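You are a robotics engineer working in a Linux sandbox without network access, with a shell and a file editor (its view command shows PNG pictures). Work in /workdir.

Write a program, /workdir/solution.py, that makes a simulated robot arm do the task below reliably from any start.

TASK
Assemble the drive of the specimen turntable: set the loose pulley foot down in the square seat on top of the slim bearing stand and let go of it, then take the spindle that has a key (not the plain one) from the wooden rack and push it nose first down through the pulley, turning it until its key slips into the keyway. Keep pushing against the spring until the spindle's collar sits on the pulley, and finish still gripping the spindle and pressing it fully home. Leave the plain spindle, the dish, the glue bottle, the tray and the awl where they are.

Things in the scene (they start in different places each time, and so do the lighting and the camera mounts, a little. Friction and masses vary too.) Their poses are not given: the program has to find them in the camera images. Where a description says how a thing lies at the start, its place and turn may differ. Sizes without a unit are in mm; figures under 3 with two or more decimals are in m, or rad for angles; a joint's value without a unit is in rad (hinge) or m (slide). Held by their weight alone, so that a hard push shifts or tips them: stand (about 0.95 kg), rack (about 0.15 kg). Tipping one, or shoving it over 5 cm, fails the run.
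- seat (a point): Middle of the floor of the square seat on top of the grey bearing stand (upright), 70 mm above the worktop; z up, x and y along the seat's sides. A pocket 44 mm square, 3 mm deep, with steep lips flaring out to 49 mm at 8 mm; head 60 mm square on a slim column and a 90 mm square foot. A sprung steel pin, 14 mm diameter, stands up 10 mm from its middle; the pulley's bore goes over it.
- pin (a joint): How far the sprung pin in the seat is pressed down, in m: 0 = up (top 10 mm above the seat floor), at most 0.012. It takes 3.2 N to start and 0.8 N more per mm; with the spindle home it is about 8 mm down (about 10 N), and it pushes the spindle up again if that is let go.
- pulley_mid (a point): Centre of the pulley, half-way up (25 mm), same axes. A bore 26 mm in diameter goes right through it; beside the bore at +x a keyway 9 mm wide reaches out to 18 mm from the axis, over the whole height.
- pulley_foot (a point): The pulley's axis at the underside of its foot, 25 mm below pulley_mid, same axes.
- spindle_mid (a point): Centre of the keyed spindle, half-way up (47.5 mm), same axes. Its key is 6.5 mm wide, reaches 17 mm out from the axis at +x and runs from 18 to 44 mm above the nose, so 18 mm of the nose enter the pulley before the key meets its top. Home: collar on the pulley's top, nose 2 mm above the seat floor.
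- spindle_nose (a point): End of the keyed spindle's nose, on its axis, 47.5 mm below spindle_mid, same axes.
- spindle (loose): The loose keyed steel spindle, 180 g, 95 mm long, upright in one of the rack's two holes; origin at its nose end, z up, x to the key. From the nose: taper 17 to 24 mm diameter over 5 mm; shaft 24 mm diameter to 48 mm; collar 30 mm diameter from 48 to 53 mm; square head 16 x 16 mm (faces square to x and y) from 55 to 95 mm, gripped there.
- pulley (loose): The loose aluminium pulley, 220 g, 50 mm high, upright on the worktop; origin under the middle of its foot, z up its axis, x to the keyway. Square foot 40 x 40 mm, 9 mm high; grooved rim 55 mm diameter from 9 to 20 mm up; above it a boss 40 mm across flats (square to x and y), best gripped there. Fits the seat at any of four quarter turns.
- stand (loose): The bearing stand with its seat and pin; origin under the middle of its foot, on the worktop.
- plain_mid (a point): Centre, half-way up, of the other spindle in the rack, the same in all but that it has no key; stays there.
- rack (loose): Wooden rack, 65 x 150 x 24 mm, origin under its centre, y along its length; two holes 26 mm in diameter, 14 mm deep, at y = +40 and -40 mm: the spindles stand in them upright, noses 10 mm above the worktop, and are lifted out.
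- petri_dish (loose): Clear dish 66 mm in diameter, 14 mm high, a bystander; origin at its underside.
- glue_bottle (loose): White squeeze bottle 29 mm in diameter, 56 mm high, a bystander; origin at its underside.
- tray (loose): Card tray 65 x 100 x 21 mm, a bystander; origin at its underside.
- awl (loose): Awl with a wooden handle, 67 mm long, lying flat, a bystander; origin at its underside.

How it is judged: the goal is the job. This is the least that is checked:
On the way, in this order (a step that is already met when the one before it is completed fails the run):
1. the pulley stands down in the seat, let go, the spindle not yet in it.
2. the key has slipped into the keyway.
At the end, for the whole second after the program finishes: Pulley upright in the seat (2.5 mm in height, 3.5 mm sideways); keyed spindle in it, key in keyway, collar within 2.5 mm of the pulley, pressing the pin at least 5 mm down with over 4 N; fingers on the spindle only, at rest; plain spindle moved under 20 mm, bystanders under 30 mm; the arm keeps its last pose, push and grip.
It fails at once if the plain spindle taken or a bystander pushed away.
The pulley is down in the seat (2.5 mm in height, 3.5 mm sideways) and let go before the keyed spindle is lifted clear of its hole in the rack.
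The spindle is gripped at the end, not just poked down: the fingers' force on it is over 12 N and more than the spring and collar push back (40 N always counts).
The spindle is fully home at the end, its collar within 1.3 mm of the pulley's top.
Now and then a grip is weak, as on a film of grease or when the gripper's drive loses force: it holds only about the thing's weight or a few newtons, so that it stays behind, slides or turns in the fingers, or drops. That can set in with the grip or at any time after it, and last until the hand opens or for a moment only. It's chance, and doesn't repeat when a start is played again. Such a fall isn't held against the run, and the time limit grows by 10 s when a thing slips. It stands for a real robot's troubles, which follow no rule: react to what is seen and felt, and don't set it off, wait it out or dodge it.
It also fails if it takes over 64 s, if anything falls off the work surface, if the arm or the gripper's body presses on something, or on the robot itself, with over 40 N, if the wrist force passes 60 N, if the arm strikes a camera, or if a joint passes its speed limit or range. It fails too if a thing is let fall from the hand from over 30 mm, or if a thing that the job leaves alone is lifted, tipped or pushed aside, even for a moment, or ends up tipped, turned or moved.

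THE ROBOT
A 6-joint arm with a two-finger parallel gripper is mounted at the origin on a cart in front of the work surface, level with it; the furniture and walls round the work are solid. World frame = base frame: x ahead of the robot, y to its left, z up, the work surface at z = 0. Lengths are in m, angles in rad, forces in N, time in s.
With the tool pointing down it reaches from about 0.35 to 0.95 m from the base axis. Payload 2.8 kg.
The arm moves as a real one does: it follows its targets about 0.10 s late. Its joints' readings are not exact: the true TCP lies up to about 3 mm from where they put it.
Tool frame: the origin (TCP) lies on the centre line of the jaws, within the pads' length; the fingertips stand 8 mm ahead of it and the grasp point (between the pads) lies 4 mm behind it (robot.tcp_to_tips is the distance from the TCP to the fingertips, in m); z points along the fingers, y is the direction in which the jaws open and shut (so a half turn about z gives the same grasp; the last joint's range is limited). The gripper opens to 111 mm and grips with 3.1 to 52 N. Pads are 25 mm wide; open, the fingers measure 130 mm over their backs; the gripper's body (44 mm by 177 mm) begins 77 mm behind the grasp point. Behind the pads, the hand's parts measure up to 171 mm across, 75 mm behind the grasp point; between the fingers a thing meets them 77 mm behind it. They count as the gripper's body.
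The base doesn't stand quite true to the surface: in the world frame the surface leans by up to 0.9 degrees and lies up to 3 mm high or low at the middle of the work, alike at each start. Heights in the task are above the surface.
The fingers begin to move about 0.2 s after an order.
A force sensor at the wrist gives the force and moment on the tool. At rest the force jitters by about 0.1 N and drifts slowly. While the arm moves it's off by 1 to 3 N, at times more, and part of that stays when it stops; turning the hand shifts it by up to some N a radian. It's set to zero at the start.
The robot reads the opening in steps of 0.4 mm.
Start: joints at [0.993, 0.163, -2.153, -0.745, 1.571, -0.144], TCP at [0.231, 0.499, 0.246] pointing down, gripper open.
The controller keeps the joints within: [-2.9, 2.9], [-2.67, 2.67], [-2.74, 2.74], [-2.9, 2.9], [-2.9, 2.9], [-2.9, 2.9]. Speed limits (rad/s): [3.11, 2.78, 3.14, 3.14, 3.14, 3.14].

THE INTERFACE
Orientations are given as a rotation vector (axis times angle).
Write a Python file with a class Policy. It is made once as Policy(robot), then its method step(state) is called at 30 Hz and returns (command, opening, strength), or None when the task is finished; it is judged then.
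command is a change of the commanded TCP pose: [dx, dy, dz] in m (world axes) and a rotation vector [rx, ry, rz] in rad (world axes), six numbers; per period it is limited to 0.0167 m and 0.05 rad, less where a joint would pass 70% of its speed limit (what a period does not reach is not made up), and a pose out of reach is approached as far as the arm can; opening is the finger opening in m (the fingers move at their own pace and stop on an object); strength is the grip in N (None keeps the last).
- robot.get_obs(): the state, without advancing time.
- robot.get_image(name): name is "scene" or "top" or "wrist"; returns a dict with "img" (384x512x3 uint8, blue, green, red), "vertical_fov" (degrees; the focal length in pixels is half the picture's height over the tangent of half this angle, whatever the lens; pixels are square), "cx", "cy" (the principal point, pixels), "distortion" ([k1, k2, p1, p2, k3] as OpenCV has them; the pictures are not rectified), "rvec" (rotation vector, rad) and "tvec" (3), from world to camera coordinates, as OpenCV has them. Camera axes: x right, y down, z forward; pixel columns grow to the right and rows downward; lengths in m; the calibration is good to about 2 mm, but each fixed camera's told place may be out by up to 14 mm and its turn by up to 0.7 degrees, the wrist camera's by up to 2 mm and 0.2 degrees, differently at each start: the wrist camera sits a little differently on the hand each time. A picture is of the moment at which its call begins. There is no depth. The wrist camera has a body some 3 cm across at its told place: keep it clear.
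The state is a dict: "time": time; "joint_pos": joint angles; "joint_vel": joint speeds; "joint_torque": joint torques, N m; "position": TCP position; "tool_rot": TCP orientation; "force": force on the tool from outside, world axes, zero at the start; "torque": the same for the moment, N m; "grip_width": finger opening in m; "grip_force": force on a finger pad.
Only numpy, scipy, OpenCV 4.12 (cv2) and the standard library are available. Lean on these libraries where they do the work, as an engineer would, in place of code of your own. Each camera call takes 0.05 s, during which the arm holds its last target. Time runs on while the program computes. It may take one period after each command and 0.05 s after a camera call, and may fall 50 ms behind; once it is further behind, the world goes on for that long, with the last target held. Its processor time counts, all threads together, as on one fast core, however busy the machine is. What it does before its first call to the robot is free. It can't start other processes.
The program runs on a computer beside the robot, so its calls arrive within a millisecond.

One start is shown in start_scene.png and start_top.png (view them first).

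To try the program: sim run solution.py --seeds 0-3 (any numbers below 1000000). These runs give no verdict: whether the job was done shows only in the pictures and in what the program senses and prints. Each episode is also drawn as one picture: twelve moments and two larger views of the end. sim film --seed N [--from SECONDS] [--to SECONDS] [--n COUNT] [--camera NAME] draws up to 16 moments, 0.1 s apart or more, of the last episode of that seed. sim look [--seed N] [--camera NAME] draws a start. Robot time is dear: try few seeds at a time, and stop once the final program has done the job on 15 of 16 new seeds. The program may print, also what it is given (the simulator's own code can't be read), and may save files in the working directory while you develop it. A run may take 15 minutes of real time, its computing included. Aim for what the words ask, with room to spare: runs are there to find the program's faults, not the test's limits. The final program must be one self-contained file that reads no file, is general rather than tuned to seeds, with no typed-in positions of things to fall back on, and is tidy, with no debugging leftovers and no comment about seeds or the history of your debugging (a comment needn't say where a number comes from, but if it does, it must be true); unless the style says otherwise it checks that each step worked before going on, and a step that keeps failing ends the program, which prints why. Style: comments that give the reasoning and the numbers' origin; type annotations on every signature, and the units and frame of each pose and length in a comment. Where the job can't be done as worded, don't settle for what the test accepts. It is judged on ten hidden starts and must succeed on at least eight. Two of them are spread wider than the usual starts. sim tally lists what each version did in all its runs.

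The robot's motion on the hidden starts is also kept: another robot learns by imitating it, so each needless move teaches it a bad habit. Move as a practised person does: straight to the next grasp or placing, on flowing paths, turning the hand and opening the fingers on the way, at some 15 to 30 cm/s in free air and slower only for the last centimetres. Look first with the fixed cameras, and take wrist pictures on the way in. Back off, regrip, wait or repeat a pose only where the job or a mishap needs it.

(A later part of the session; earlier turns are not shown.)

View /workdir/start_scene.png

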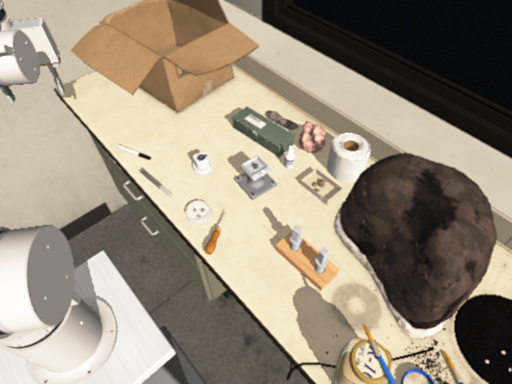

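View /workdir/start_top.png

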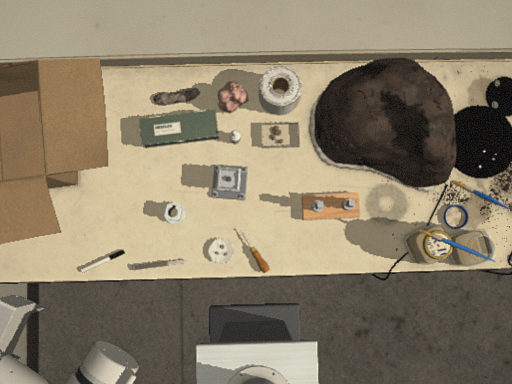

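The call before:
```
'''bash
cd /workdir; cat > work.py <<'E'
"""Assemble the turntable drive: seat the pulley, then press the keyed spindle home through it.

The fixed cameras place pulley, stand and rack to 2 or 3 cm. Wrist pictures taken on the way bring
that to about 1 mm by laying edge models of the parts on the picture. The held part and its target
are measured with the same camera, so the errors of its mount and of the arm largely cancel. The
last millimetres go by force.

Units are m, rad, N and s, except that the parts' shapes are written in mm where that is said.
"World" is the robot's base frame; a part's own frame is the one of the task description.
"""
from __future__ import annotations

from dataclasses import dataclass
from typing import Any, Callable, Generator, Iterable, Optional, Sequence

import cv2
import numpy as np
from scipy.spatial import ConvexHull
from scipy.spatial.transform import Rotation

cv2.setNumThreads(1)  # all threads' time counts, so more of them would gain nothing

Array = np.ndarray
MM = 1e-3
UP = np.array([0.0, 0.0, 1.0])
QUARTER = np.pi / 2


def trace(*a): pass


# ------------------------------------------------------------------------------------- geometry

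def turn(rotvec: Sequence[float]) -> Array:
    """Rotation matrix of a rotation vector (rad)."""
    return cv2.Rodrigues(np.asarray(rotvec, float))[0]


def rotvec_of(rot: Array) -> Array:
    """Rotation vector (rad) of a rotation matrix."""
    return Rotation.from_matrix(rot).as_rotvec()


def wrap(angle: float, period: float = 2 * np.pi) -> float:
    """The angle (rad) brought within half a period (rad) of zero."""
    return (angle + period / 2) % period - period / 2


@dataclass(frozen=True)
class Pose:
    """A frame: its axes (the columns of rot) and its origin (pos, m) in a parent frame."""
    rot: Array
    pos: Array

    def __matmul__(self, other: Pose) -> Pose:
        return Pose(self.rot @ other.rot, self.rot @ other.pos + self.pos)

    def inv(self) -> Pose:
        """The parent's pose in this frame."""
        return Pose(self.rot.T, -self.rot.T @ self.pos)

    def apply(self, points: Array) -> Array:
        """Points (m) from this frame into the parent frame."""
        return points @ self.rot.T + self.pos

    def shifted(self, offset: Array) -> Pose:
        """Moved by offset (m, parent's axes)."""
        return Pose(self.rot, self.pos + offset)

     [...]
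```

        # clutter average to zero.
        log = cv2.transform(cv2.log(self.image + BLACK), HUE_GAIN)
        gx, gy = (cv2.Sobel(log, cv2.CV_32F, dx, 1 - dx, scale=1 / 8) for dx in (1, 0))
        mean = np.full((1, 3), 1 / 3, np.float32)
        xx, yy, xy = (cv2.transform(product, mean) for product in (gx * gx, gy * gy, gx * gy))
        energy = xx + yy + 0.022 ** 2
        self.field = cv2.merge([(xx - yy) / energy, 2 * xy / energy])

    def project(self, points: Array) -> Array:
        """Pixels of world points (m).

        Written out because cv2.projectPoints folds points far outside the picture back into it.
        These lenses have radial distortion only.
        """
        local = self.from_world.apply(points)
        xy = local[:, :2] / np.maximum(local[:, 2:], 0.02)
        r2 = np.minimum((xy ** 2).sum(axis=1, keepdims=True), 2.0)
        k1, k2, _, _, k3 = self.distortion
        return xy * (1 + r2 * (k1 + r2 * (k2 + r2 * k3))) * self.focal + self.matrix[:2, 2]

    def on_level(self, pixel: Array, z: float) -> Array:
        """The world point (m) at height z (m) seen at a pixel."""
        xy = cv2.undistortPoints(np.asarray(pixel, float).reshape(1, 1, 2), self.matrix, self.distortion)
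        ray = self.from_world.rot.T @ np.append(xy.ravel(), 1.0)
        return self.eye + ray * (z - self.eye[2]) / ray[2]

    def sees(self, points: Array) -> Array:
        """Which world points (m) are in the picture and behind no obstacle."""
        pixels = self.project(points)
        seen = ((pixels > 4) & (pixels < np.array(self.image.shape[1::-1]) - 5)).all(axis=1)
        for pose, solids in self.obstacles:
            local = pose.inv()
            seen &= ~hidden(local.apply(points), local.apply(self.eye), solids)
        return seen

    def colours(self, points: Array) -> Array:
        """The picture's colours at world points (m)."""
        return sample(self.image, self.project(points)[None])[0]

    def edges(self, model: Model, pose: Pose, masked: bool = True) -> tuple[Array, Array]:
        """Edge points (m) and tangents, in its own frame, that a model at a world pose shows the camera.

        If masked, those outside the picture or behind an obstacle are left out as well.
        """
        eye = pose.inv().apply(self.eye)
        points, tangents = model.outline(eye)
        seen = ~hidden(points, eye, model.solids)
        if masked:
            seen &= self.sees(pose.apply(points))
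        return points[seen], tangents[seen]

    def normals(self, pose: Pose, points: Array, tangents: Array) -> tuple[Array, Array, Array]:
        """Pixels, picture normals and weights of the edges() of a part at a world pose.

        An edge seen nearly end-on covers few pixels and so weighs little.
        """
        pixels = self.project(pose.apply(points))
        along = self.project(pose.apply(points + tangents * MM)) - pixels
        length = np.linalg.norm(along, axis=1) + 1e-9
        return pixels, along[:, ::-1] * [-1, 1] / length[:, None], length / length.max()


def sample(image: Array, pixels: Array) -> Array:
    """An image's interpolated values at an (n, m, 2) array of pixels."""
    return cv2.remap(image, pixels.astype(np.float32), None, cv2.INTER_LINEAR,
                     borderMode=cv2.BORDER_REPLICATE)


def doubled(normals: Array) -> Array:
    """(cos, sin) of twice the angle of unit vectors, to compare with View.field."""
    x, y = normals.T
    return np.column_stack([x * x - y * y, 2 * x * y])


def agreements(view: View, model: Model, poses: Sequence[Pose]) -> Array:
    """How well a model's visible edges match the picture (0 chance, 1 perfect) at like world poses."""
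    points, tangents = view.edges(model, poses[0])
    scores = np.zeros(len(poses))
    for i, pose in enumerate(poses if len(points) >= 3 else ()):
        pixels, normals, weights = view.normals(pose, points, tangents)
        match = (sample(view.field, pixels[None])[0] * doubled(normals)).sum(axis=1)
        scores[i] = np.average(match, weights=weights)
    return scores


def search(view: View, model: Model, guesses: Sequence[Pose], radius: float) -> Pose:
    """The best world pose, to a pixel, from sliding each guess by about radius (m) at its height."""
    best_score, best = -1.0, guesses[0]
    for guess in guesses:
        points, tangents = view.edges(model, guess, masked=False)
        pixels, normals, weights = view.normals(guess, points, tangents)
        centre = guess.apply(points.mean(axis=0))
        reach = int(radius * view.focal / np.linalg.norm(centre - view.eye)) + 1
        cells = pixels.round().astype(int)
        corner = cells.min(axis=0)
        width, height = cells.max(axis=0) - corner + 1
        if max(width, height) > view.image.shape[0]:  # far outside the picture
            continue
        template = np.zeros((height, width, 2), np.float32)
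        np.add.at(template, tuple((cells - corner).T[::-1]), doubled(normals) * weights[:, None] / weights.sum())
        window = cv2.warpAffine(view.field, np.column_stack([np.eye(2), reach - corner]),
                                (width + 2 * reach, height + 2 * reach), flags=cv2.INTER_NEAREST)
        _, score, _, peak = cv2.minMaxLoc(cv2.matchTemplate(window, template, cv2.TM_CCORR))
        if score > best_score:
            found = view.on_level(view.project(centre[None])[0] + peak - reach, centre[2])
            best_score, best = score, guess.shifted(found - centre)
    return best


def refine(view: View, model: Model, pose: Pose) -> Pose:
    """Shift and spin an upright world pose until the model's edges lie on the picture's.

    Robust Gauss-Newton, with the matches found anew in each round. The height is kept: one picture
    gives it only by apparent size, which erred by 2 to 3 mm.
    """
    points, tangents = view.edges(model, pose)
    if len(points) < 10:
        return pose
    offsets, rows = np.arange(-5, 5.1, 0.5), np.arange(len(points))  # offsets: pixels along the normal
    damping = np.diag([0.02, 0.02, 0.3]) ** 2                        # x, y (m), spin (rad)
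    for gate in (2.5, 1.8, 1.3, 1.0, 0.8):                           # pixels; further matches fade out
        # Across each model edge, find the nearest clear step in colour to a fraction of a pixel.
        pixels, normals, weights = view.normals(pose, points, tangents)
        profile = sample(view.image, pixels[:, None] + normals[:, None] * offsets[:, None])
        contrast = np.linalg.norm((profile[:, 2:] - profile[:, :-2]) @ HUE_GAIN, axis=2)
        contrast /= profile.mean(axis=(1, 2))[:, None] + BLACK
        inner = contrast[:, 1:-1]
        merit = ((inner >= contrast[:, :-2]) & (inner > contrast[:, 2:])) * inner / (inner + 0.06)
        merit *= np.exp(-0.5 * (offsets[2:-2] / (1.5 * gate)) ** 2)
        k = merit.argmax(axis=1)
        left, top, right = (contrast[rows, k + i] for i in range(3))
        miss = offsets[k + 2] + 0.25 * np.clip((right - left) / (2 * top - left - right + 1e-9), -1, 1)
        weights = weights * merit[rows, k] / (1 + (miss / gate) ** 2)
        # How each edge moves across itself in the picture as the part shifts and spins.
        to_camera = view.from_world @ pose
        local = to_camera.apply(points)
        pull = np.column_stack([normals, -(normals * local[:, :2]).sum(axis=1) / local[:, 2]])
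        pull = (pull * view.focal / local[:, 2:]) @ to_camera.rot
        jacobian = np.column_stack([pull[:, :2], np.cross(points, pull)[:, 2]])
        x, y, spin = np.linalg.solve(jacobian.T @ (jacobian * weights[:, None]) + np.linalg.inv(damping),
                                     jacobian.T @ (weights * miss))
        pose = pose @ upright((x, y, 0), spin)
    return pose


def locate(view: View, model: Model, guesses: Sequence[Pose], radius: float) -> tuple[float, Pose]:
    """(agreement, world pose) of an upright part within radius (m) of one of the guessed world poses."""
    pose = refine(view, model, search(view, model, guesses, radius))
    return float(agreements(view, model, [pose])[0]), pose


def best_of(hits: Iterable[tuple[float, Pose]]) -> Optional[Pose]:
    """The pose with the highest score, if there is any."""
    return max(hits, key=lambda hit: hit[0], default=(0.0, None))[1]


class Track:
    """What is known of one upright part's world pose, improved by each wrist picture."""

    def __init__(self, model: Model, pose: Pose, doubt: float, height_doubt: float,
                 headings: int = 1, landmark: Optional[float] = None) -> None:
        self.model = model
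        self.doubt = doubt        # m; how far off it may be sideways
        self.headings = headings  # to try within a quarter turn; 1 once the heading is known
        self.landmark = landmark  # m; height on its axis that a picture must show to tell the heading
        self.sightings: list[tuple[View, Pose]] = []
        self.expect(pose, height_doubt)

    def expect(self, pose: Pose, height_doubt: float) -> None:
        """Start afresh from a world pose whose height is good to height_doubt (m)."""
        self.pose = pose
        self.equations = [np.array([[0, 0, 1, pose.pos[2]]]) / height_doubt]  # weighted, in x, y, z (m)

    def update(self, view: View) -> bool:
        """Fit the part in a new picture; False if it is not clearly seen there."""
        edges = self.pose.apply(view.edges(self.model, self.pose, masked=False)[0])
        seen = view.sees(edges)
        if seen.mean() < 0.5:
            return False
        score, pose = locate(view, self.model, spins(self.pose, self.headings), self.doubt)
        trace('track', self, view, pose, seen.mean(), score)
        if score < SEEN:
            return False
        if self.landmark is None or view.sees(pose.apply(UP[None] * self.landmark))[0]:
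            pose, self.headings = pose.squared_to(self.pose.yaw), 1
        else:
            pose = Pose(self.pose.rot, pose.pos)
        self.sightings.append((view, pose))
        self.doubt = 0.006
        # One picture puts the part on a ray, taken as good to 0.7 mm; the rays cross at its height.
        ray = edges[seen].mean(axis=0) + pose.pos - self.pose.pos - view.eye
        ray /= ray[2]
        foot = pose.pos - ray * pose.pos[2]
        self.equations.append(np.column_stack([np.eye(2), -ray[:2], foot[:2]]) / (0.7 * MM))
        system = np.vstack(self.equations)
        height = np.linalg.lstsq(system[:, :3], system[:, 3], rcond=None)[0][2]
        # Sideways the latest picture counts alone: the camera's mounting error turns with the hand.
        self.pose = Pose(pose.rot, foot + ray * height)
        return True

    def evidence(self, measure: Callable[[View, Pose], Array], since: int = 0) -> Array:
        """A measure of the part's four quarter turns, summed over its sightings from number since on."""
        return sum((measure(view, Pose(self.pose.rot, pose.pos)) for view, pose in self.sightings[since:]),
                   np.zeros(4))


# ------------------------------------------------------------------------ recognising the parts

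class Failure(Exception):
    """The job cannot go on."""


class Mishap(Exception):
    """A step went wrong and may be tried again."""


def islands(top: View, feature: Array, radius: float, count: int) -> list[Pose]:
    """World poses within reach where a feature map fills a disc of radius (m) but not its surround."""
    inner = radius * top.focal / top.eye[2]
    size = int(2.1 * inner)
    distance = np.hypot(*np.mgrid[-size:size + 1, -size:size + 1])
    disc, ring = distance < inner, (distance > 1.5 * inner) & (distance < size)
    response = cv2.filter2D(feature, -1, (disc / disc.sum() - ring / ring.sum()).astype(np.float32))
    rows, columns = np.nonzero((response == cv2.dilate(response, np.ones((size, size)))) & (response > 0))
    found: list[Pose] = []
    for i in np.argsort(-response[rows, columns]):
        point = top.on_level(np.array([columns[i], rows[i]]), 0.03) * [1, 1, 0]
        if point[0] > 0.25 and 0.33 < np.linalg.norm(point) < 0.95:  # ahead of the cart, in reach
            found.append(upright(point))
        if len(found) == count:
            break
    return found


def bore_darkness(view: View, pulley: Pose) -> float:
    """How much darker (0 to 1) the bore of a pulley (world pose) is than the top face round it."""
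    mouth, face = (view.colours(pulley.apply(circle(radius, 50)[:, :3] * MM)).mean() for radius in (6, 18))
    return float(np.clip(1 - mouth / face, 0, 1))


def survey(top: View, scene: View) -> tuple[Pose, Pose, Pose]:
    """World poses of pulley, stand and rack from the fixed cameras, good to 2 or 3 cm."""
    busy = np.linalg.norm(top.field, axis=2)
    blue, _, red = cv2.split(top.image)
    orange = np.clip(((red - blue) / (red + blue + 30) - 0.15) * 10, 0, 1)  # the cream worktop gives 0
    stand = best_of(locate(top, STAND, spins(spot, 8), 0.025) for spot in islands(top, busy, 0.05, 4))
    rack = best_of(locate(top, RACK, spins(spot, 18, np.pi), 0.04) for spot in islands(top, orange, 0.055, 2))
    if stand is None or rack is None:
        raise Failure("the top camera does not show the stand and the rack")
    # The pulley is only 20 pixels wide, so both cameras vote; the stand tells how far they disagree.
    # From the scene camera's low angle the bore is black, which the dish and the bottle lack.
    offset = locate(scene, STAND, [stand], 0.05)[1].pos - stand.pos
    votes = []
    for spot in islands(top, busy, 0.028, 10):
        if np.linalg.norm(spot.pos - stand.pos) > 0.07 and np.linalg.norm(spot.pos - rack.pos) > 0.08:
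            above, pulley = locate(top, PULLEY, spins(spot, 4), 0.02)
            aside, seen = locate(scene, PULLEY, spins(pulley.shifted(offset), 4), 0.015)
            votes.append((above + aside + bore_darkness(scene, seen), pulley))
    pulley = best_of(votes)
    if pulley is None:
        raise Failure("the fixed cameras do not show the pulley")
    trace('votes', np.sort([v[0] for v in votes])[::-1][:3])
    return pulley, stand, rack


def keyway_evidence(view: View, pulley: Pose) -> Array:
    """For each quarter turn of a pulley (world pose): how much its top looks notched there."""
    poses = spins(pulley, 4, 2 * np.pi)
    spots = np.array([pose.apply(np.array([15.0, 0, 50]) * MM) for pose in poses])
    shade = view.colours(spots).mean(axis=1)
    walls = np.array([agreements(view, KEYWAY, [pose])[0] for pose in poses])
    return (walls + np.clip(1 - shade / np.median(shade), 0, 1)) * view.sees(spots)


def skin_colours(view: View, spindle: Pose, skin: tuple[Array, Array]) -> tuple[Array, Array, Array]:
    """Visible surface samples of a spindle (world pose): colour, pixels covered, whether clear of the shaft."""
    points, areas = skin
    eye = spindle.inv().apply(view.eye)
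    rays = eye - points
    cover = (rays * areas).sum(axis=1) * view.focal ** 2 / np.linalg.norm(rays, axis=1) ** 3
    seen = (cover > 0) & ~hidden(points, eye, SPINDLE.solids) & view.sees(spindle.apply(points))
    clear = ~hidden(points - 0.3 * rays, eye, SHAFT_HALO)  # the same ray, followed on past the sample
    return view.colours(spindle.apply(points))[seen], cover[seen], clear[seen]


def quantile(values: Array, weights: Array, share: float) -> float:
    """Weighted quantile."""
    return float(np.quantile(values, share, weights=weights, method="inverted_cdf"))


def redness(colours: Array) -> Array:
    """Log ratio of red to blue, which a shadow leaves nearly unchanged."""
    return np.log((colours[:, 2] + 10) / (colours[:, 0] + 10))


def key_evidence(view: View, spindle: Pose) -> Array:
    """For each quarter turn of a racked spindle (world pose): above 0 if a key shows there, below 0 if none.

    In wrist pictures the key measured about 0.4 to 0.8 times as bright as the shaft, the bare shaft
    and the wood behind it about 0.9 or more; and where the key stands clear of the shaft it shows
    steel's hue in place of wood's. Each of the two cues gives up to 1 when enough pixels carry it.
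    """
    evidence = np.zeros(4)
    shaft, shaft_cover, _ = skin_colours(view, spindle, SHAFT_SKIN)
    wood = skin_colours(view, spindle, WOOD_SKIN)[0]
    if shaft_cover.sum() < 40 or len(wood) < 5:
        return evidence
    shaft_brightness = quantile(shaft.mean(axis=1), shaft_cover, 0.6)
    steel_hue = quantile(redness(shaft), shaft_cover, 0.4)
    for i, pose in enumerate(spins(spindle, 4, 2 * np.pi)):
        key, cover, clear = skin_colours(view, pose, KEY_SKIN)
        if cover.sum() > 20:
            brightness = quantile(key.mean(axis=1), cover, 0.25) / shaft_brightness
            evidence[i] += np.clip((0.85 - brightness) / 0.1, -1, 1) * min((cover.sum() - 20) / 45, 1.0)
        if cover[clear].sum() > 30:
            hue = quantile(redness(key[clear]), cover[clear], 0.4)
            woodiness = (hue - steel_hue) / max(np.median(redness(wood)) - steel_hue, 0.2)
            evidence[i] += np.clip((0.7 - woodiness) / 0.4, -1, 1) * min((cover[clear].sum() - 30) / 35, 1.0)
    return evidence


# --------------------------------------------------------------------------------------- motion

PERIOD = 1 / 30                    # s
CRUISE = 0.19                      # m/s, mean over a stroke; its peak is 1.5 times that
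TURN_RATE = 0.9                    # rad/s, likewise; the peak stays under the 1.5 rad/s allowed
DOWN = np.diag([1.0, -1.0, -1.0])  # tool axes in the world, pointing down at heading 0


def hand_at(pos: Array, yaw: float) -> Pose:
    """World pose of the tool pointing down, TCP at pos (m, world), camera side towards yaw (rad)."""
    return Pose(turn(UP * yaw) @ DOWN, np.asarray(pos, float))


def bearing(pos: Array) -> float:
    """Direction (rad) from the robot's base to a world point (m)."""
    return float(np.arctan2(pos[1], pos[0]))


def wrist_joint(yaw: Array, pos: Array) -> Array:
    """Roughly the last joint's angle (rad) with the hand pointing down at yaw (rad) over pos (m, world).

    The wrist is set off sideways, so the first joint reads about 0.17 rad less than the bearing.
    """
    return bearing(pos) - 0.17 - yaw


@dataclass(frozen=True)
class Stroke:
    """One smooth change of the tool's pose."""
    shift: Array     # m, world
    spin: Array      # rad, rotation vector in the world
    start: float     # s on the path's clock
    duration: float  # s

    def progress(self, clock: float) -> float:
        """The share (0 to 1) done at a time (s) on the path's clock."""
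        t = min(max((clock - self.start) / self.duration, 0.0), 1.0)
        return t * t * (3 - 2 * t)


class Path:
    """The commanded tool pose as a sum of overlapping strokes.

    Overlapping rounds the corners, and lets a new picture correct a move without stopping it.
    """

    def __init__(self, pose: Pose) -> None:
        self.base = pose  # world, before the strokes
        self.now = pose   # world, as last commanded
        self.strokes: list[Stroke] = []
        self.clock = 0.0  # s; advanced by each command
        self.hurry = 0.0  # s more than a period that the next command is to cover

    def at(self, clock: float) -> Pose:
        """The commanded world pose at a time (s) on the path's clock."""
        rot, pos = self.base.rot, self.base.pos
        for stroke in self.strokes:
            share = stroke.progress(clock)
            rot, pos = turn(stroke.spin * share) @ rot, pos + stroke.shift * share
        return Pose(rot, pos)

    @property
    def goal(self) -> Pose:
        """The world pose at the end of all strokes."""
        return self.at(np.inf)

    def go(self, goal: Pose, least: float = 0.3, delay: float = 0.0) -> float:
        """Add a stroke to goal (world) after delay (s), lasting least (s) or more; returns its end time (s)."""
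        last = self.goal
        shift, spin = goal.pos - last.pos, rotvec_of(goal.rot @ last.rot.T)
        # The last joint cannot pass through half a turn, so the hand may have to go the long way round.
        swing = wrap(wrist_joint(last.yaw, last.pos)) - wrap(wrist_joint(goal.yaw, goal.pos))
        if abs(swing + bearing(goal.pos) - bearing(last.pos) - spin[2]) > np.pi:
            spin *= 1 - 2 * np.pi / np.linalg.norm(spin)
        duration = max(least, np.linalg.norm(shift) / CRUISE, np.linalg.norm(spin) / TURN_RATE)
        self.strokes.append(Stroke(shift, spin, self.clock + delay, duration))
        return self.clock + delay + duration

    def nudge(self, shift: Array, spin: float = 0.0) -> None:
        """Move by shift (m, world) and turn by spin (rad, about the vertical) in the next period."""
        self.base = Pose(turn(UP * spin) @ self.base.rot, self.base.pos + shift)

    def halt(self) -> None:
        """Give up all strokes and brake within 0.15 s."""
        ahead = self.at(self.clock + 0.05)
        brake = Stroke(ahead.pos - self.now.pos, rotvec_of(ahead.rot @ self.now.rot.T), self.clock, 0.15)
        self.base, self.strokes = self.now, [brake]

    def advance(self) -> Array:
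        """The next command (m, rad; world); the clock slows if it would pass 0.0167 m or 0.05 rad."""
        for step in (PERIOD + self.hurry) * np.array([1.0, 0.85, 0.7, 0.55, 0.4, 0.25]):
            pose = self.at(self.clock + step)
            shift, spin = pose.pos - self.now.pos, rotvec_of(pose.rot @ self.now.rot.T)
            if np.linalg.norm(shift) < 0.016 and np.linalg.norm(spin) < 0.048:
                break
        self.clock, self.now, self.hurry = self.clock + step, pose, 0.0
        if all(stroke.progress(self.clock) == 1 for stroke in self.strokes):
            self.base, self.strokes = pose, []
        return np.concatenate([shift, spin])


# -------------------------------------------------------------------------------------- the job

Routine = Generator[None, None, Any]  # yields once per control period


@dataclass(frozen=True)
class Grasp:
    """How a part is taken; lengths in m."""
    name: str
    model: Model
    width: float    # across the gripped flats
    opening: float  # on the way in
    height: float   # of the TCP above the part's origin when gripping
    hover: float    # the same at the end of the flight there, 40 mm above the part's top


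# The fingertips, 8 mm below the TCP, stop 5 mm above the pulley's rim and 10 mm above the collar.
PULLEY_GRASP = Grasp("pulley", PULLEY, 0.040, 0.068, 0.033, 0.090)
SPINDLE_GRASP = Grasp("spindle", SPINDLE, 0.016, 0.042, 0.071, 0.135)
GRIP = 48.0   # N; over the 40 N that always counts as gripped
FIRM = 42.0   # N; a sound grip reads within 1 N of what is ordered
PRESS = 18.0  # N; the spring takes 10 N at home, the rest holds the collar down
TRIES = 4

HOLES = [upright((0, y, 0.010)) for y in (0.04, -0.04)]  # the spindles' poses (m) in the rack's frame
SEAT = 0.070           # m, seat floor above the stand's origin
PULLEY_CARRY = 0.026   # m, pulley's foot above the seat floor in flight; the pin is 10 mm high
# Heights (m) of the spindle's nose above the seated pulley's foot:
SPINDLE_CARRY = 0.070  # in flight
BORE_MOUTH = 0.050     # entering the bore
KEY_LANDS = 0.032      # key level with the pulley's top
PIN_TOP = 0.010        # on the pin, which its 1.8 N do not move
HOME = 0.002           # collar on the pulley


class Arm:
    """Moving, looking, feeling and holding; each routine runs over as many periods as it needs."""

    def __init__(self, robot: Any) -> None:
        self.robot = robot
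        self.state: dict[str, Any] = robot.get_obs()
        self.path = Path(self.tool)
        self.opening = float(self.state["grip_width"])  # m, as ordered
        self.held: Optional[Grasp] = None
        self.in_hand = upright((0, 0, 0))  # the held part's pose (m) in the tool frame
        self.hold_score = 0.0              # its agreement with the picture when last measured
        self.faltered = False              # the grip has been weak since that picture
        self.jaw_centre = 0.0              # m; tool y at which the camera sees a gripped part

    @property
    def tool(self) -> Pose:
        """The tool's measured world pose."""
        return Pose(turn(self.state["tool_rot"]), np.asarray(self.state["position"]))

    @property
    def carried(self) -> Pose:
        """The world pose of the held part, or of the last held one had it stayed in the hand."""
        return self.tool @ self.in_hand

    @property
    def firm(self) -> bool:
        """Whether the fingers press as hard as ordered."""
        return bool(self.state["grip_force"] > FIRM)

    def tool_for(self, part: Pose) -> Pose:
        """The tool's world pose that brings the held part to a world pose."""
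        return part @ self.in_hand.inv()

    def hand_over(self, part: Pose, height: float, yaw: float) -> Pose:
        """World pose of the tool at yaw (rad), height (m) above a part (world pose) and centred on it."""
        hand = hand_at(part.pos + UP * height, yaw)
        return hand.shifted(-hand.rot[:, 1] * self.jaw_centre)

    # Moving and looking. Times are in s on the path's clock.

    def until(self, clock: float) -> Routine:
        """Let the path run up to a time."""
        while self.path.clock < clock:
            yield

    def rise_to(self, height: float, least: float, delay: float = 0.0) -> float:
        """Add a vertical stroke to a TCP height (m, world), timed as in Path.go; returns its end time."""
        goal = self.path.goal
        return self.path.go(goal.shifted(UP * (height - goal.pos[2])), least, delay)

    def picture(self) -> Routine:
        """Take a wrist picture; returns its View, with the hand marked as standing in the way."""
        # The target is held for the 0.05 s this takes; running ahead before and after evens the pace.
        self.path.hurry = 0.025
        yield
        self.path.hurry = 0.025
        self.state = self.robot.get_obs()
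        return View(self.robot.get_image("wrist"), [(self.tool, hand_solids(self.state["grip_width"]))])

    def fly(self, aim: Callable[[], Pose], look: Callable[[], Routine], moments: Sequence[float],
            delay: float = 0.0) -> Routine:
        """Move to aim() (tool pose, world), looking at given shares of the way and correcting the aim.

        Starts after delay (s). Returns the time of arrival, which is still ahead.
        """
        start = self.path.clock + delay
        end = arrival = self.path.go(aim(), 0.9, delay)
        for moment in moments:
            yield from self.until(start + moment * (end - start))
            yield from look()
            arrival = self.path.go(aim(), max(0.3, arrival - self.path.clock))
        return arrival

    def back_off(self, hover: Pose) -> Routine:
        """Lift the held part to hover (tool pose, world), then aside so that the camera sees past it."""
        yield from self.until(self.rise_to(hover.pos[2], 0.6) - 0.1)
        yield from self.until(self.path.go(hover.shifted(-0.06 * hover.rot[:, 0]), 0.6) - 0.1)

    # Feeling. "zero" is the force reading (N, world) without contact. The arm is stiff and trails
    # its target, so meeting a hard stop gave about 1 N for each mm/s.

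    def glide_down(self, floor: float, speed: float) -> Routine:
        """Sink through free air to a TCP height floor (m, world), slowing to speed (m/s); returns zero.

        There is no stop, as the joints would stick and the tool swerve by up to 3 mm on restarting.
        """
        readings, rate = [self.state["force"]], 0.0
        while self.tool.pos[2] > floor or self.path.strokes:
            if (self.state["force"] - np.median(readings[-7:], axis=0))[2] > 6.0:
                break  # the part hangs lower than it did
            readings.append(self.state["force"])
            left = self.path.goal.pos[2] - floor
            rate = min(rate + 0.012, speed + 5.0 * max(left, 0.0), speed if self.faltered else 0.07)
            if left > -0.004 or not self.path.strokes:
                self.path.nudge(-UP * rate * PERIOD)
            yield
        return np.median(readings[-7:], axis=0)

    def give_way(self, zero: Array, sink: float, spin: float = 0.0) -> None:
        """For one period sink (m/s) and spin (rad/s) while yielding to sideways force.

        Yielding lets lips and tapers guide the part without shoving the stand; the first 1.2 N are
        taken for the sensor's error.
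        """
        side = (self.state["force"] - zero)[:2]
        side = side * max(0.0, 1 - 1.2 / (np.linalg.norm(side) + 1e-9))
        self.path.nudge(np.append(np.clip(0.003 * side, -0.015, 0.015), -sink) * PERIOD, spin * PERIOD)

    def feel_down(self, floor: float, force: float, speed: float, zero: Array) -> Routine:
        """Sink at speed (m/s) until pushed back by force (N; returns True) or the TCP is at floor (m, world)."""
        while self.tool.pos[2] > floor:
            push = (self.state["force"] - zero)[2]
            if push > force:
                return True
            self.give_way(zero, speed * np.clip(1 - push / force, 0.25, 1))
            yield
        return False

    def lean(self, force: float, zero: Array, spin: float = 0.0) -> None:
        """For one period keep a downward push of force (N), spinning at spin (rad/s)."""
        lack = force - (self.state["force"] - zero)[2]
        self.give_way(zero, np.clip(0.0008 * lack, -0.015, 0.006), spin)

    def ease_off(self) -> None:
        """Take back the lead that the target has over the arm, which would add to a contact force."""
        self.path.nudge(UP * (self.tool.pos[2] - self.path.now.pos[2]))

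    # Holding.

    def descend_on(self, part: Track, grasp: Grasp, aim: Callable[[float], Pose], arrival: float) -> Routine:
        """Round the end of a flight, due at arrival, into the descent on a part, with one last look.

        aim gives the tool's world pose for a TCP height (m) above the part's origin.
        """
        yield from self.until(arrival - 0.25)
        down = self.path.go(aim(grasp.height), 0.8)
        yield from self.until(arrival)
        part.update((yield from self.picture()))
        down = self.path.go(aim(grasp.height), max(0.3, down - self.path.clock))
        # The fingers start 0.2 s late, so they are ordered shut just before the hand arrives.
        yield from self.until(down - 0.2)
        self.opening = 0.0
        yield

    def grip(self, grasp: Grasp, part: Pose) -> Routine:
        """Close on a part standing at a world pose and measure how it sits in the fingers."""
        self.opening = 0.0
        deadline = self.path.clock + 1.2
        while self.state["grip_force"] < 2.0 and self.path.clock < deadline:
            yield
        view = yield from self.picture()
        self.in_hand = self.tool.inv() @ part
        if abs(self.state["grip_width"] - grasp.width) > 0.003:
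            raise Mishap(f"the fingers missed the {grasp.name}")
        score, seen = locate(view, grasp.model, [part], 0.004)
        trace('grip', grasp, view, seen, 1, score)
        # The pads have squared the part to the hand, whatever the fit says.
        seen = seen.spun(wrap(self.tool.yaw - seen.yaw, QUARTER))
        self.held, self.in_hand, self.faltered = grasp, self.tool.inv() @ seen, False
        self.hold_score = agreements(view, grasp.model, [seen])[0]
        self.jaw_centre = float(np.clip(self.in_hand.pos[1], -0.003, 0.003))

    def check_hold(self) -> Routine:
        """Picture the held part and follow it if it has slid along the fingers or swung between the pads.

        Returns the View, with the part marked as standing in the way, and whether it had moved.
        """
        view = yield from self.picture()
        model, tool, moved = self.held.model, self.tool, False
        self.faltered = not self.firm
        score = agreements(view, model, [self.carried])[0]
        trace('hold', self.held, view, self.carried, self.hold_score, score)
        if score < 0.8 * self.hold_score:
            # Swinging is rarer than sliding and looks much like it, so it is handicapped.
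            moves = [(slide, swing) for slide in (0, *np.arange(-0.009, 0.031, 0.0015))
                     for swing in (0, -0.07, 0.07, -0.15, 0.15)]
            holds = [Pose(turn((0, swing, 0)), UP * slide) @ self.in_hand for slide, swing in moves]
            scores = agreements(view, model, [tool @ hold for hold in holds])
            best = int(np.argmax(scores - 0.4 * np.abs(np.array(moves)[:, 1])))
            moved = scores[best] > max(score + 0.12, SEEN)
            trace('slide', moved, np.array(moves[best]), scores[best])
            if moved:
                self.in_hand, self.hold_score = holds[best], scores[best]
        view.obstacles.append((tool @ self.in_hand, model.solids))
        yield
        return view, moved

    def release(self, grasp: Grasp) -> Routine:
        """Open the fingers until they are clear of the part."""
        self.held, self.opening = None, grasp.opening
        deadline = self.path.clock + 1.0
        while self.state["grip_width"] < grasp.width + 0.003 and self.path.clock < deadline:
            yield

    def pick_up(self, grasp: Grasp, part: Pose, height: float) -> Routine:
        """Grip a part standing at a world pose and start it up to a TCP height (m, world).

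        A part that does not come along in a firm grip is set back and gripped afresh.
        """
        hand = self.path.goal
        for _ in range(TRIES):
            yield from self.grip(grasp, part)
            # The first 20 mm are gentle: a swerve there would drag the light rack along.
            check = self.rise_to(hand.pos[2] + 0.02, 0.5) - 0.22
            self.rise_to(max(height, hand.pos[2] + 0.02), 0.7, 0.3)
            while self.path.clock < check and not self.faltered:
                yield
            if not self.faltered and not (yield from self.check_hold())[1] and self.firm:
                return
            print(f"Gripping again: the {grasp.name} is not firmly held")
            self.path.halt()
            yield from self.until(self.path.clock + 0.2)
            yield from self.feel_down(hand.pos[2] + 0.002, 5.0, 0.025, self.state["force"])
            self.ease_off()
            yield from self.release(grasp)
            yield from self.until(self.path.go(hand, 0.3) - 0.1)
        raise Failure(f"the {grasp.name} cannot be gripped firmly")


class Policy:
    """The job, step by step: the pulley into the seat, then the keyed spindle through it."""

    # Set as the job goes on:
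    pulley: Track
    stand: Track
    rack: Track

    def __init__(self, robot: Any) -> None:
        self.arm = Arm(robot)
        self.spindle: Optional[Track] = None  # the keyed one, x towards its key, once told apart
        self.plain = np.zeros(3)              # m, world; where the other one stands
        self.job = self.assemble()

    def step(self, state: dict[str, Any]) -> Optional[tuple[Array, float, float]]:
        """One control period: (pose change in m and rad, opening in m, grip in N), or None when over."""
        arm = self.arm
        arm.state = state
        arm.faltered |= arm.held is not None and not arm.firm
        try:
            if arm.held and state["grip_width"] < arm.held.width - 0.005:
                name, arm.held = arm.held.name, None
                self.job.throw(Mishap(f"the {name} slipped out of the fingers"))
            else:
                next(self.job)
        except StopIteration:
            return None
        except Failure as failure:
            print(f"Giving up: {failure}")
            return None
        return arm.path.advance(), arm.opening, GRIP

    def assemble(self) -> Routine:
        """The whole job."""
        pulley, stand, rack = survey(*(View(self.arm.robot.get_image(name)) for name in ("top", "scene")))
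        self.pulley = Track(PULLEY, pulley, 0.035, 0.005, headings=6)
        self.stand = Track(STAND, stand, 0.025, 0.005)
        yield from self.persist(self.take_pulley, self.seat_pulley, self.find_pulley)
        # The top camera's error and the worktop's height are much the same for all three parts.
        self.rack = Track(RACK, rack.shifted(self.stand.pose.pos - stand.pos), 0.02, 0.0015)
        yield from self.persist(self.take_spindle, self.insert_spindle, self.find_spindle)

    def persist(self, take: Callable[[], Routine], place: Callable[[], Routine],
                find: Callable[[], Routine]) -> Routine:
        """Take a part and place it; after a mishap, go on from wherever the part then is.

        find looks for a part that is not in the hand, and returns True if it is in place after all.
        """
        for tries_left in reversed(range(TRIES)):
            try:
                if not self.arm.held:
                    yield from take()
                yield from place()
                return
            except Mishap as mishap:
                if not tries_left:
                    raise Failure(f"{mishap}, on the last of {TRIES} tries") from mishap
                print(f"Trying again: {mishap}")
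                self.arm.path.halt()
            if not self.arm.held and (yield from find()):
                return

    # The pulley.

    def take_pulley(self) -> Routine:
        """Fly to the pulley, grip it across two flats of its boss and start it upwards."""
        arm, pulley, grasp = self.arm, self.pulley, PULLEY_GRASP
        guess = pulley.pose.pos
        # Half-way between the hand's heading now and at the stand, so that it need not turn back.
        heading = (arm.tool.yaw + bearing(self.stand.pose.pos)) / 2

        def aim(height: float = grasp.hover) -> Pose:
            nonlocal heading
            if pulley.headings == 1:
                heading += wrap(pulley.pose.yaw - heading, QUARTER)
            return arm.hand_over(pulley.pose, height, heading)

        def look() -> Routine:
            pulley.update((yield from arm.picture()))

        arm.opening = grasp.opening
        arrival = yield from arm.fly(aim, look, (0.4, 0.6, 0.8))
        if not pulley.sightings:
            raise Mishap("the pulley is not where it was expected")
        yield from arm.descend_on(pulley, grasp, aim, arrival)
        if not self.stand.sightings:
            self.stand.expect(self.stand.pose.shifted(pulley.pose.pos - guess), 0.002)
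        trace('keyway', pulley.evidence(keyway_evidence))
        keyway = QUARTER * pulley.evidence(keyway_evidence).argmax()
        yield from arm.pick_up(grasp, pulley.pose.spun(keyway),
                               self.stand.pose.pos[2] + SEAT + PULLEY_CARRY + grasp.height)

    def seat_pulley(self) -> Routine:
        """Carry the pulley to the stand, set it down in the seat, let go and see that it sits there."""
        arm, stand = self.arm, self.stand
        # The quarter turn that leaves the camera facing away from the robot, with the rack in view.
        yaw = bearing(stand.pose.pos) + arm.carried.yaw - arm.tool.yaw

        def aim(height: float = PULLEY_CARRY) -> Pose:
            nonlocal yaw
            yaw += wrap(stand.pose.yaw - yaw, QUARTER)
            return arm.tool_for(upright(stand.pose.pos + UP * (SEAT + height), yaw))

        def look() -> Routine:
            stand.update((yield from arm.check_hold())[0])

        arrival = yield from arm.fly(aim, look, (0.25, 0.5, 0.75), 0.05)
        if not stand.sightings:
            yield from arm.back_off(aim())
            raise Mishap("the stand is not where the fixed cameras saw it")
        yield from arm.until(arrival - 0.15)
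        zero = yield from arm.glide_down(aim(0.010).pos[2], 0.02)
        yield from arm.feel_down(aim(-0.006).pos[2], 4.0, 0.02, zero)
        trace('seat', arm.tool.pos - aim(0).pos, arm.state["force"] - zero)
        arm.ease_off()
        # Stopping over 4 mm high means that it has slid down in the fingers, or stands on a lip.
        if arm.tool.pos[2] > aim(0.004).pos[2]:
            yield from arm.check_hold()
            if arm.tool.pos[2] > aim(0.004).pos[2]:
                yield from arm.back_off(aim())
                raise Mishap("the pulley caught on the seat's lips")
        placed = arm.carried
        yield from arm.release(PULLEY_GRASP)
        self.pulley = Track(PULLEY, upright([*placed.pos[:2], stand.pose.pos[2] + SEAT], placed.yaw), 0.006, 0.001)
        if abs(placed.pos[2] - self.pulley.pose.pos[2]) < 0.0025:  # touch is the better measure of height
            self.pulley.expect(upright(placed.pos, placed.yaw), 0.001)
        yield from arm.until(arm.rise_to(placed.pos[2] + 0.08, 0.5) - 0.25)
        if not (self.pulley.update((yield from arm.picture())) and self.pulley_is_seated()):
            raise Mishap("the pulley is not in the seat")

    def pulley_is_seated(self) -> bool:
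        """Whether the pulley, as last seen, is in the seat: 2 mm or 0.1 rad of play, and the camera's error."""
        offset = self.stand.pose.inv() @ self.pulley.pose
        trace('seated', offset)
        return bool(np.abs(offset.pos - UP * SEAT).max() < 0.004 and abs(wrap(offset.yaw, QUARTER)) < 0.15)

    # The spindle.

    def spindle_grasp(self, spindle: Pose, height: float, face_key: bool = False) -> Pose:
        """World pose of the tool height (m) above the nose of a spindle (world pose, x to its key).

        Of the four grasps it is the nearest that keeps the last joint 0.3 rad inside its range, also
        after the turn to the keyway, and that, if face_key, lets the camera see the key.
        """
        heading, pulley = self.arm.path.goal.yaw, self.pulley.pose
        options = heading + wrap(spindle.yaw - heading, QUARTER) + QUARTER * np.arange(-2, 3)
        final = options + wrap(pulley.yaw - spindle.yaw)
        joint = np.maximum(np.abs(wrist_joint(options, spindle.pos)), np.abs(wrap(wrist_joint(final, pulley.pos))))
        swing = np.abs(wrap(wrist_joint(final, pulley.pos)) - wrist_joint(options, spindle.pos))
        cost = np.abs(options - heading) + 0.8 * swing + 20 * (joint > 2.6)
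        if face_key:
            cost += 2 * (1 - np.cos(options - spindle.yaw))
        return self.arm.hand_over(spindle, height, options[cost.argmin()])

    def choose_spindle(self) -> Routine:
        """Fly to the rack and tell which spindle has the key, and where; returns the time of arrival (s)."""
        arm, rack, hover = self.arm, self.rack, SPINDLE_GRASP.hover
        spindles = [Track(SPINDLE, rack.pose @ hole, 0.004, 0.001, headings=8, landmark=0.095) for hole in HOLES]
        evidence = np.zeros((2, 4))  # for a key on each spindle at each quarter turn
        counted = [0, 0]             # sightings of each that have gone into it

        def likeliest() -> tuple[int, Pose]:
            which, quarter = divmod(int(evidence.argmax()), 4)
            return which, spindles[which].pose.spun(quarter * QUARTER)

        def sure() -> bool:
            second, first = np.sort(evidence.ravel())[-2:]
            return bool(first > 0.7 and first > 3 * second)

        def aim() -> Pose:
            which, pose = likeliest()
            if spindles[which].headings > 1:
                return arm.hand_over(pose, hover, arm.path.goal.yaw)
            return self.spindle_grasp(pose, hover, face_key=not sure())

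        def first_aim() -> Pose:
            if sure():
                return aim()
            # Facing along the arm and 15 mm short, the camera sees both heads past the fingers.
            over = hand_at(rack.pose.pos + UP * (hover + 0.01), bearing(rack.pose.pos))
            return over.shifted(-0.015 * over.rot[:, 0])

        def look() -> Routine:
            view = yield from arm.picture()
            if sure():
                spindles[likeliest()[0]].update(view)
                return
            rack.update(view)
            for i, spindle in enumerate(spindles if rack.sightings else ()):
                yield
                spindle.expect(Pose(spindle.pose.rot, (rack.pose @ HOLES[i]).pos), 0.0003)
                if spindle.update(view) and spindle.headings == 1:
                    yield
                    evidence[i] += spindle.evidence(key_evidence, counted[i])
                    counted[i] = len(spindle.sightings)
            trace('key', evidence)

        arrival = yield from arm.fly(first_aim, look, (0.3, 0.55, 0.8))
        # A key on the far side stays hidden: go on to the likeliest spindle, turning the camera to it.
        for _ in range(TRIES + 2):
            if not sure():
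                arrival = yield from arm.fly(aim, look, (0.85,))
        if not sure():
            raise Failure("no key can be seen on either spindle")
        which, pose = likeliest()
        self.spindle, self.plain = spindles[which], spindles[1 - which].pose.pos
        self.spindle.pose = pose
        return arrival

    def take_spindle(self) -> Routine:
        """Fly to the keyed spindle, grip it by its head and, unless it is in the pulley, start it upwards."""
        arm, grasp = self.arm, SPINDLE_GRASP

        def aim(height: float = grasp.hover) -> Pose:
            return self.spindle_grasp(self.spindle.pose, height)

        def look() -> Routine:
            self.spindle.update((yield from arm.picture()))

        arm.opening = grasp.opening
        arrival = yield from (arm.fly(aim, look, (0.7,)) if self.spindle else self.choose_spindle())
        yield from arm.descend_on(self.spindle, grasp, aim, arrival)
        if self.in_bore(self.spindle.pose):
            yield from arm.grip(grasp, self.spindle.pose)
        else:
            yield from arm.pick_up(grasp, self.spindle.pose, self.pulley.pose.pos[2] + SPINDLE_CARRY + grasp.height)

    def in_bore(self, spindle: Pose) -> bool:
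        """Whether the nose of a spindle (world pose) is in the pulley, past its 5 mm taper."""
        nose = self.pulley.pose.inv().apply(spindle.pos)
        return bool(np.hypot(nose[0], nose[1]) < 0.008 and -0.01 < nose[2] < BORE_MOUTH - 0.007)

    def insert_spindle(self) -> Routine:
        """Carry the spindle to the pulley, turning its key over the keyway, and push it through."""
        arm, pulley = self.arm, self.pulley

        def aim(height: float = SPINDLE_CARRY) -> Pose:
            return arm.tool_for(pulley.pose.shifted(UP * height))

        def look() -> Routine:
            pulley.update((yield from arm.check_hold())[0])

        if self.in_bore(arm.carried):
            yield from arm.until(arm.path.go(arm.tool_for(upright(arm.carried.pos, pulley.pose.yaw))))
            zero = arm.state["force"]
        else:
            # The delay lets the nose rise over the plain spindle first.
            arrival = yield from arm.fly(aim, look, (0.2, 0.55, 0.8), 0.25)
            yield from arm.until(arrival - 0.15)
            zero = yield from arm.glide_down(aim(BORE_MOUTH + 0.003).pos[2], 0.028)
        if (yield from arm.feel_down(aim(KEY_LANDS - 0.004).pos[2], 5.0, 0.028, zero)):
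            trace('bore', arm.tool.pos - aim(0).pos, arm.state["force"] - zero)
            arm.ease_off()
            yield from arm.check_hold()
            if not (self.in_bore(arm.carried) and (yield from self.find_keyway(zero))):
                yield from arm.back_off(aim())
                raise Mishap("the spindle caught on the pulley's top")
        yield from self.press_home(zero)

    def find_keyway(self, zero: Array) -> Routine:
        """With the key resting on the pulley, turn to and fro until it slips in (returns True)."""
        arm = self.arm
        caught, angle = arm.tool.pos[2], 0.0  # m, world; rad
        # The pulley may turn with the key by 0.1 rad in its seat, so the sweeps go well past that.
        for limit in (0.2, -0.2, 0.45, -0.45):
            spin = 0.3 * np.sign(limit)  # rad/s
            while (limit - angle) * spin > 0:
                angle += spin * PERIOD
                arm.lean(6.0, zero, spin)
                yield
                if arm.tool.pos[2] < caught - 0.0015:
                    return True
        return False

    def press_home(self, zero: Array) -> Routine:
        """Push the spindle against the spring until the collar stops it, and keep pressing.

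        A grip that is weak, or lets the spindle slide, is renewed while the spindle stands in the bore.
        """
        arm, grasp, pulley = self.arm, SPINDLE_GRASP, self.pulley.pose
        for _ in range(TRIES):
            home = arm.tool_for(pulley.shifted(UP * HOME)).pos[2]  # m, world
            yield from arm.feel_down(home + PIN_TOP, PRESS - 3, 0.035, zero)
            if arm.firm:
                yield from arm.feel_down(home - 0.004, PRESS - 3, 0.035, zero)
                heights = []
                for _ in range(12):
                    arm.lean(PRESS, zero)
                    heights.append(arm.tool.pos[2])
                    yield
                # At the right depth, at rest, and pushed back by more than the spring alone can.
                push = (arm.state["force"] - zero)[2]
                trace('home', (heights[-1] - home) * 1000, push, np.ptp(heights[-6:]) * 1000)
                if abs(heights[-1] - home) < 0.003 and np.ptp(heights[-6:]) < 0.0003 and push > 14.0 and arm.firm:
                    return
            print("Gripping again: the spindle is not home in a firm grip")
            arm.ease_off()
            yield from arm.release(grasp)
            yaw = arm.carried.yaw
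            yield from arm.until(arm.path.go(arm.hand_over(pulley, PIN_TOP + grasp.height, arm.tool.yaw), 0.4))
            score, spindle = self.spindle_in_pulley((yield from arm.picture()), yaw)
            if score < SEEN or spindle.pos[2] > pulley.pos[2] + PIN_TOP + 0.005:
                raise Mishap("the spindle does not stand on the pin")
            yield from arm.grip(grasp, spindle)
            zero = arm.state["force"]
        raise Failure("the spindle cannot be pressed home")

    # Finding a part that was lost.

    def spindle_in_pulley(self, view: View, yaw: float) -> tuple[float, Pose]:
        """(agreement, world pose) of a loose spindle on the pin or on its key, the key near yaw (rad)."""
        hits = [locate(view, SPINDLE, spins(self.pulley.pose.shifted(UP * height), count), 0.003)
                for height, count in ((PIN_TOP, 1), (KEY_LANDS, 8))]
        trace('inpulley', *[x for hit in hits for x in hit])
        (on_pin, low), (on_key, high) = hits
        return (on_pin, low) if on_pin >= on_key else (on_key, high.squared_to(yaw))

    def look_round(self, grasp: Grasp, height: float,
                   identify: Callable[[View, Pose], Optional[Pose]]) -> Routine:
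        """Open, rise to a TCP height (m, world) and look round where a part was lost; returns its world pose.

        identify gets the view and the world pose on the worktop at the middle of the area to search.
        """
        arm = self.arm
        lost = arm.carried.pos
        arm.opening = PULLEY_GRASP.opening
        yield from arm.until(arm.path.clock + 0.3)
        yield from arm.until(arm.rise_to(max(arm.path.goal.pos[2], height), 0.6))
        for dx, dy in ((0, 0), (-0.07, 0), (0, 0.1), (0.08, 0), (0, -0.1)):  # m, world
            spot = np.array([lost[0] + dx, lost[1] + dy, arm.path.goal.pos[2]])
            if dx or dy:
                yield from arm.until(arm.path.go(Pose(arm.path.goal.rot, spot), 0.5))
            pose = identify((yield from arm.picture()), upright([*spot[:2], self.stand.pose.pos[2]]))
            if pose:
                return pose
        raise Failure(f"the {grasp.name} is lost or has fallen over")

    def find_pulley(self) -> Routine:
        """Look for the pulley standing on the worktop or on the stand; True if it is in the seat."""
        seat = self.stand.pose.shifted(UP * SEAT)

        def identify(view: View, spot: Pose) -> Optional[Pose]:
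            hits = [locate(view, PULLEY, spins(spot, 8), 0.1), locate(view, PULLEY, spins(seat, 8), 0.015)]
            trace('find', *[x for hit in hits for x in hit + (bore_darkness(view, hit[1]),)])
            pose = best_of(hit for hit in hits if hit[0] > 0.55 and bore_darkness(view, hit[1]) > 0.15)
            return pose.spun(QUARTER * keyway_evidence(view, pose).argmax()) if pose else None

        pose = yield from self.arm.look_round(PULLEY_GRASP, 0.16, identify)
        self.pulley = Track(PULLEY, pose, 0.008, 0.002)
        return self.pulley_is_seated()

    def find_spindle(self) -> Routine:
        """Look for the keyed spindle standing in its hole, in the pulley, on the rack or on the worktop."""
        yaw = self.arm.carried.yaw  # a spindle that lands upright has hardly turned
        hole = max((self.rack.pose @ hole for hole in HOLES), key=lambda pose: np.linalg.norm(pose.pos - self.plain))

        def identify(view: View, spot: Pose) -> Optional[Pose]:
            hits = [locate(view, SPINDLE, spins(pose, 8), radius)
                    for pose, radius in ((hole, 0.004), (hole.shifted(UP * 0.014), 0.03), (spot, 0.08))]
            hits = [(score, pose.squared_to(yaw)) for score, pose in hits] + [self.spindle_in_pulley(view, yaw)]
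            trace('find', *[x for hit in hits for x in hit])
            # A fit at the wrong height can look nearly as good; the hole and the bore are likelier.
            return best_of((score + bonus, pose) for (score, pose), bonus in zip(hits, (0.08, 0, 0, 0.08))
                           if score > 0.55 and np.linalg.norm((pose.pos - self.plain)[:2]) > 0.04)

        pose = yield from self.look_round(SPINDLE_GRASP, self.arm.carried.pos[2] * 0 + 0.16, identify)
        self.spindle = Track(SPINDLE, pose, 0.006, 0.001, landmark=0.095)
        return False
E
python3 - <<'E'
s=open('/workdir/work.py').read()
s=s.replace("self.arm.look_round(PULLEY","self.look_round(PULLEY")
s=s.replace("pose = yield from self.look_round(SPINDLE_GRASP, self.arm.carried.pos[2] * 0 + 0.16, identify)",
"""# The fingertips must clear the spindle's head wherever it stands: it is highest on the pulley.
        near_stand = np.linalg.norm((self.arm.tool.pos - self.pulley.pose.pos)[:2]) < 0.12
        pose = yield from self.look_round(SPINDLE_GRASP, 0.22 if near_stand else 0.15, identify)""")
open('/workdir/work.py','w').write(s)
s=open('/workdir/dev.py').read()
s=s.replace(";s.p.robot.last=st","").replace("s.p.state","s.p.arm.state").replace("s.p.path","s.p.arm.path").replace("s.p.opening","s.p.arm.opening")
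open('/workdir/dev.py','w').write(s)
E
cat > t6.py <<'E'
from work import *;import work as W,pickle,glob,time
W.trace=lambda *a:print(a[1].round(2),end=' ')
for f in sorted(glob.glob('data/start*')+glob.glob('data/run*')):
    L=pickle.load(open(f,'rb'));t=time.process_time()
    top,sc=(L['top'],L['scene']) if 'top' in L else (L['pics'][0][2],L['pics'][1][2])
    r=survey(View(top),View(sc));print(f,[p.pos[:2].round(2).tolist() for p in r],round(time.process_time()-t,2))
E
python3 t6.py
```

```text
[1.91 0.78 0.69] data/run_175a.pkl [[0.58, 0.25], [0.57, 0.1], [0.5, -0.11]] 0.77
[1.98 0.78 0.64] data/run_1c01.pkl [[0.45, 0.24], [0.54, 0.08], [0.47, -0.2]] 0.76
[2.06 0.8  0.78] data/run_26e8.pkl [[0.47, 0.31], [0.55, -0.06], [0.41, -0.27]] 0.79
[0.93 0.75 0.74] data/run_3773.pkl [[0.56, 0.2], [0.55, -0.01], [0.46, -0.23]] 0.88
[1.9  0.86 0.8 ] data/run_5717.pkl [[0.5, 0.22], [0.54, 0.06], [0.45, -0.21]] 0.88
[1.9  0.74 0.64] data/run_91c0.pkl [[0.47, 0.3], [0.47, 0.1], [0.4, -0.16]] 0.94
[1.94 0.82 0.74] data/run_9dac.pkl [[0.54, 0.26], [0.41, -0.05], [0.39, -0.27]] 1.06
[1.89 0.71 0.69] data/run_d66f.pkl [[0.46, 0.33], [0.45, -0.05], [0.38, -0.29]] 1.06
[1.62 0.76 0.74] data/run_dfed.pkl [[0.48, 0.29], [0.55, 0.09], [0.47, -0.09]] 0.84
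[1.88 0.73 0.7 ] data/run_e25e.pkl [[0.51, 0.29], [0.55, -0.07], [0.43, -0.25]] 0.92
[2.02 0.83 0.72] data/run_fa88.pkl [[0.48, 0.29], [0.58, 0.09], [0.55, -0.14]] 0.74
[1.94 0.8  0.73] data/run_ff5d.pkl [[0.48, 0.21], [0.51, 0.01], [0.38, -0.21]] 0.89
[1.62 0.77 0.73] data/start0.pkl [[0.48, 0.29], [0.55, 0.09], [0.47, -0.09]] 0.82
[1.9  0.8  0.74] data/start1.pkl [[0.58, 0.25], [0.57, 0.1], [0.5, -0.11]] 0.89
[1.98 0.77 0.65] data/start2.pkl [[0.45, 0.24], [0.54, 0.08], [0.47, -0.2]] 0.8
[2.02 0.8  0.78] data/start3.pkl [[0.48, 0.29], [0.58, 0.09], [0.55, -0.14]] 0.88
[1.94 0.8  0.8 ] data/start4.pkl [[0.48, 0.21], [0.51, 0.01], [0.38, -0.21]] 0.86
[0.93 0.76 0.75] data/start5.pkl [[0.56, 0.2], [0.55, -0.01], [0.46, -0.23]] 0.97
[1.9  0.73 0.6 ] data/start6.pkl [[0.47, 0.3], [0.47, 0.1], [0.4, -0.16]] 0.88
[1.89 0.73 0.69] data/start7.pkl [[0.46, 0.33], [0.45, -0.05], [0.38, -0.29]] 0.96
```

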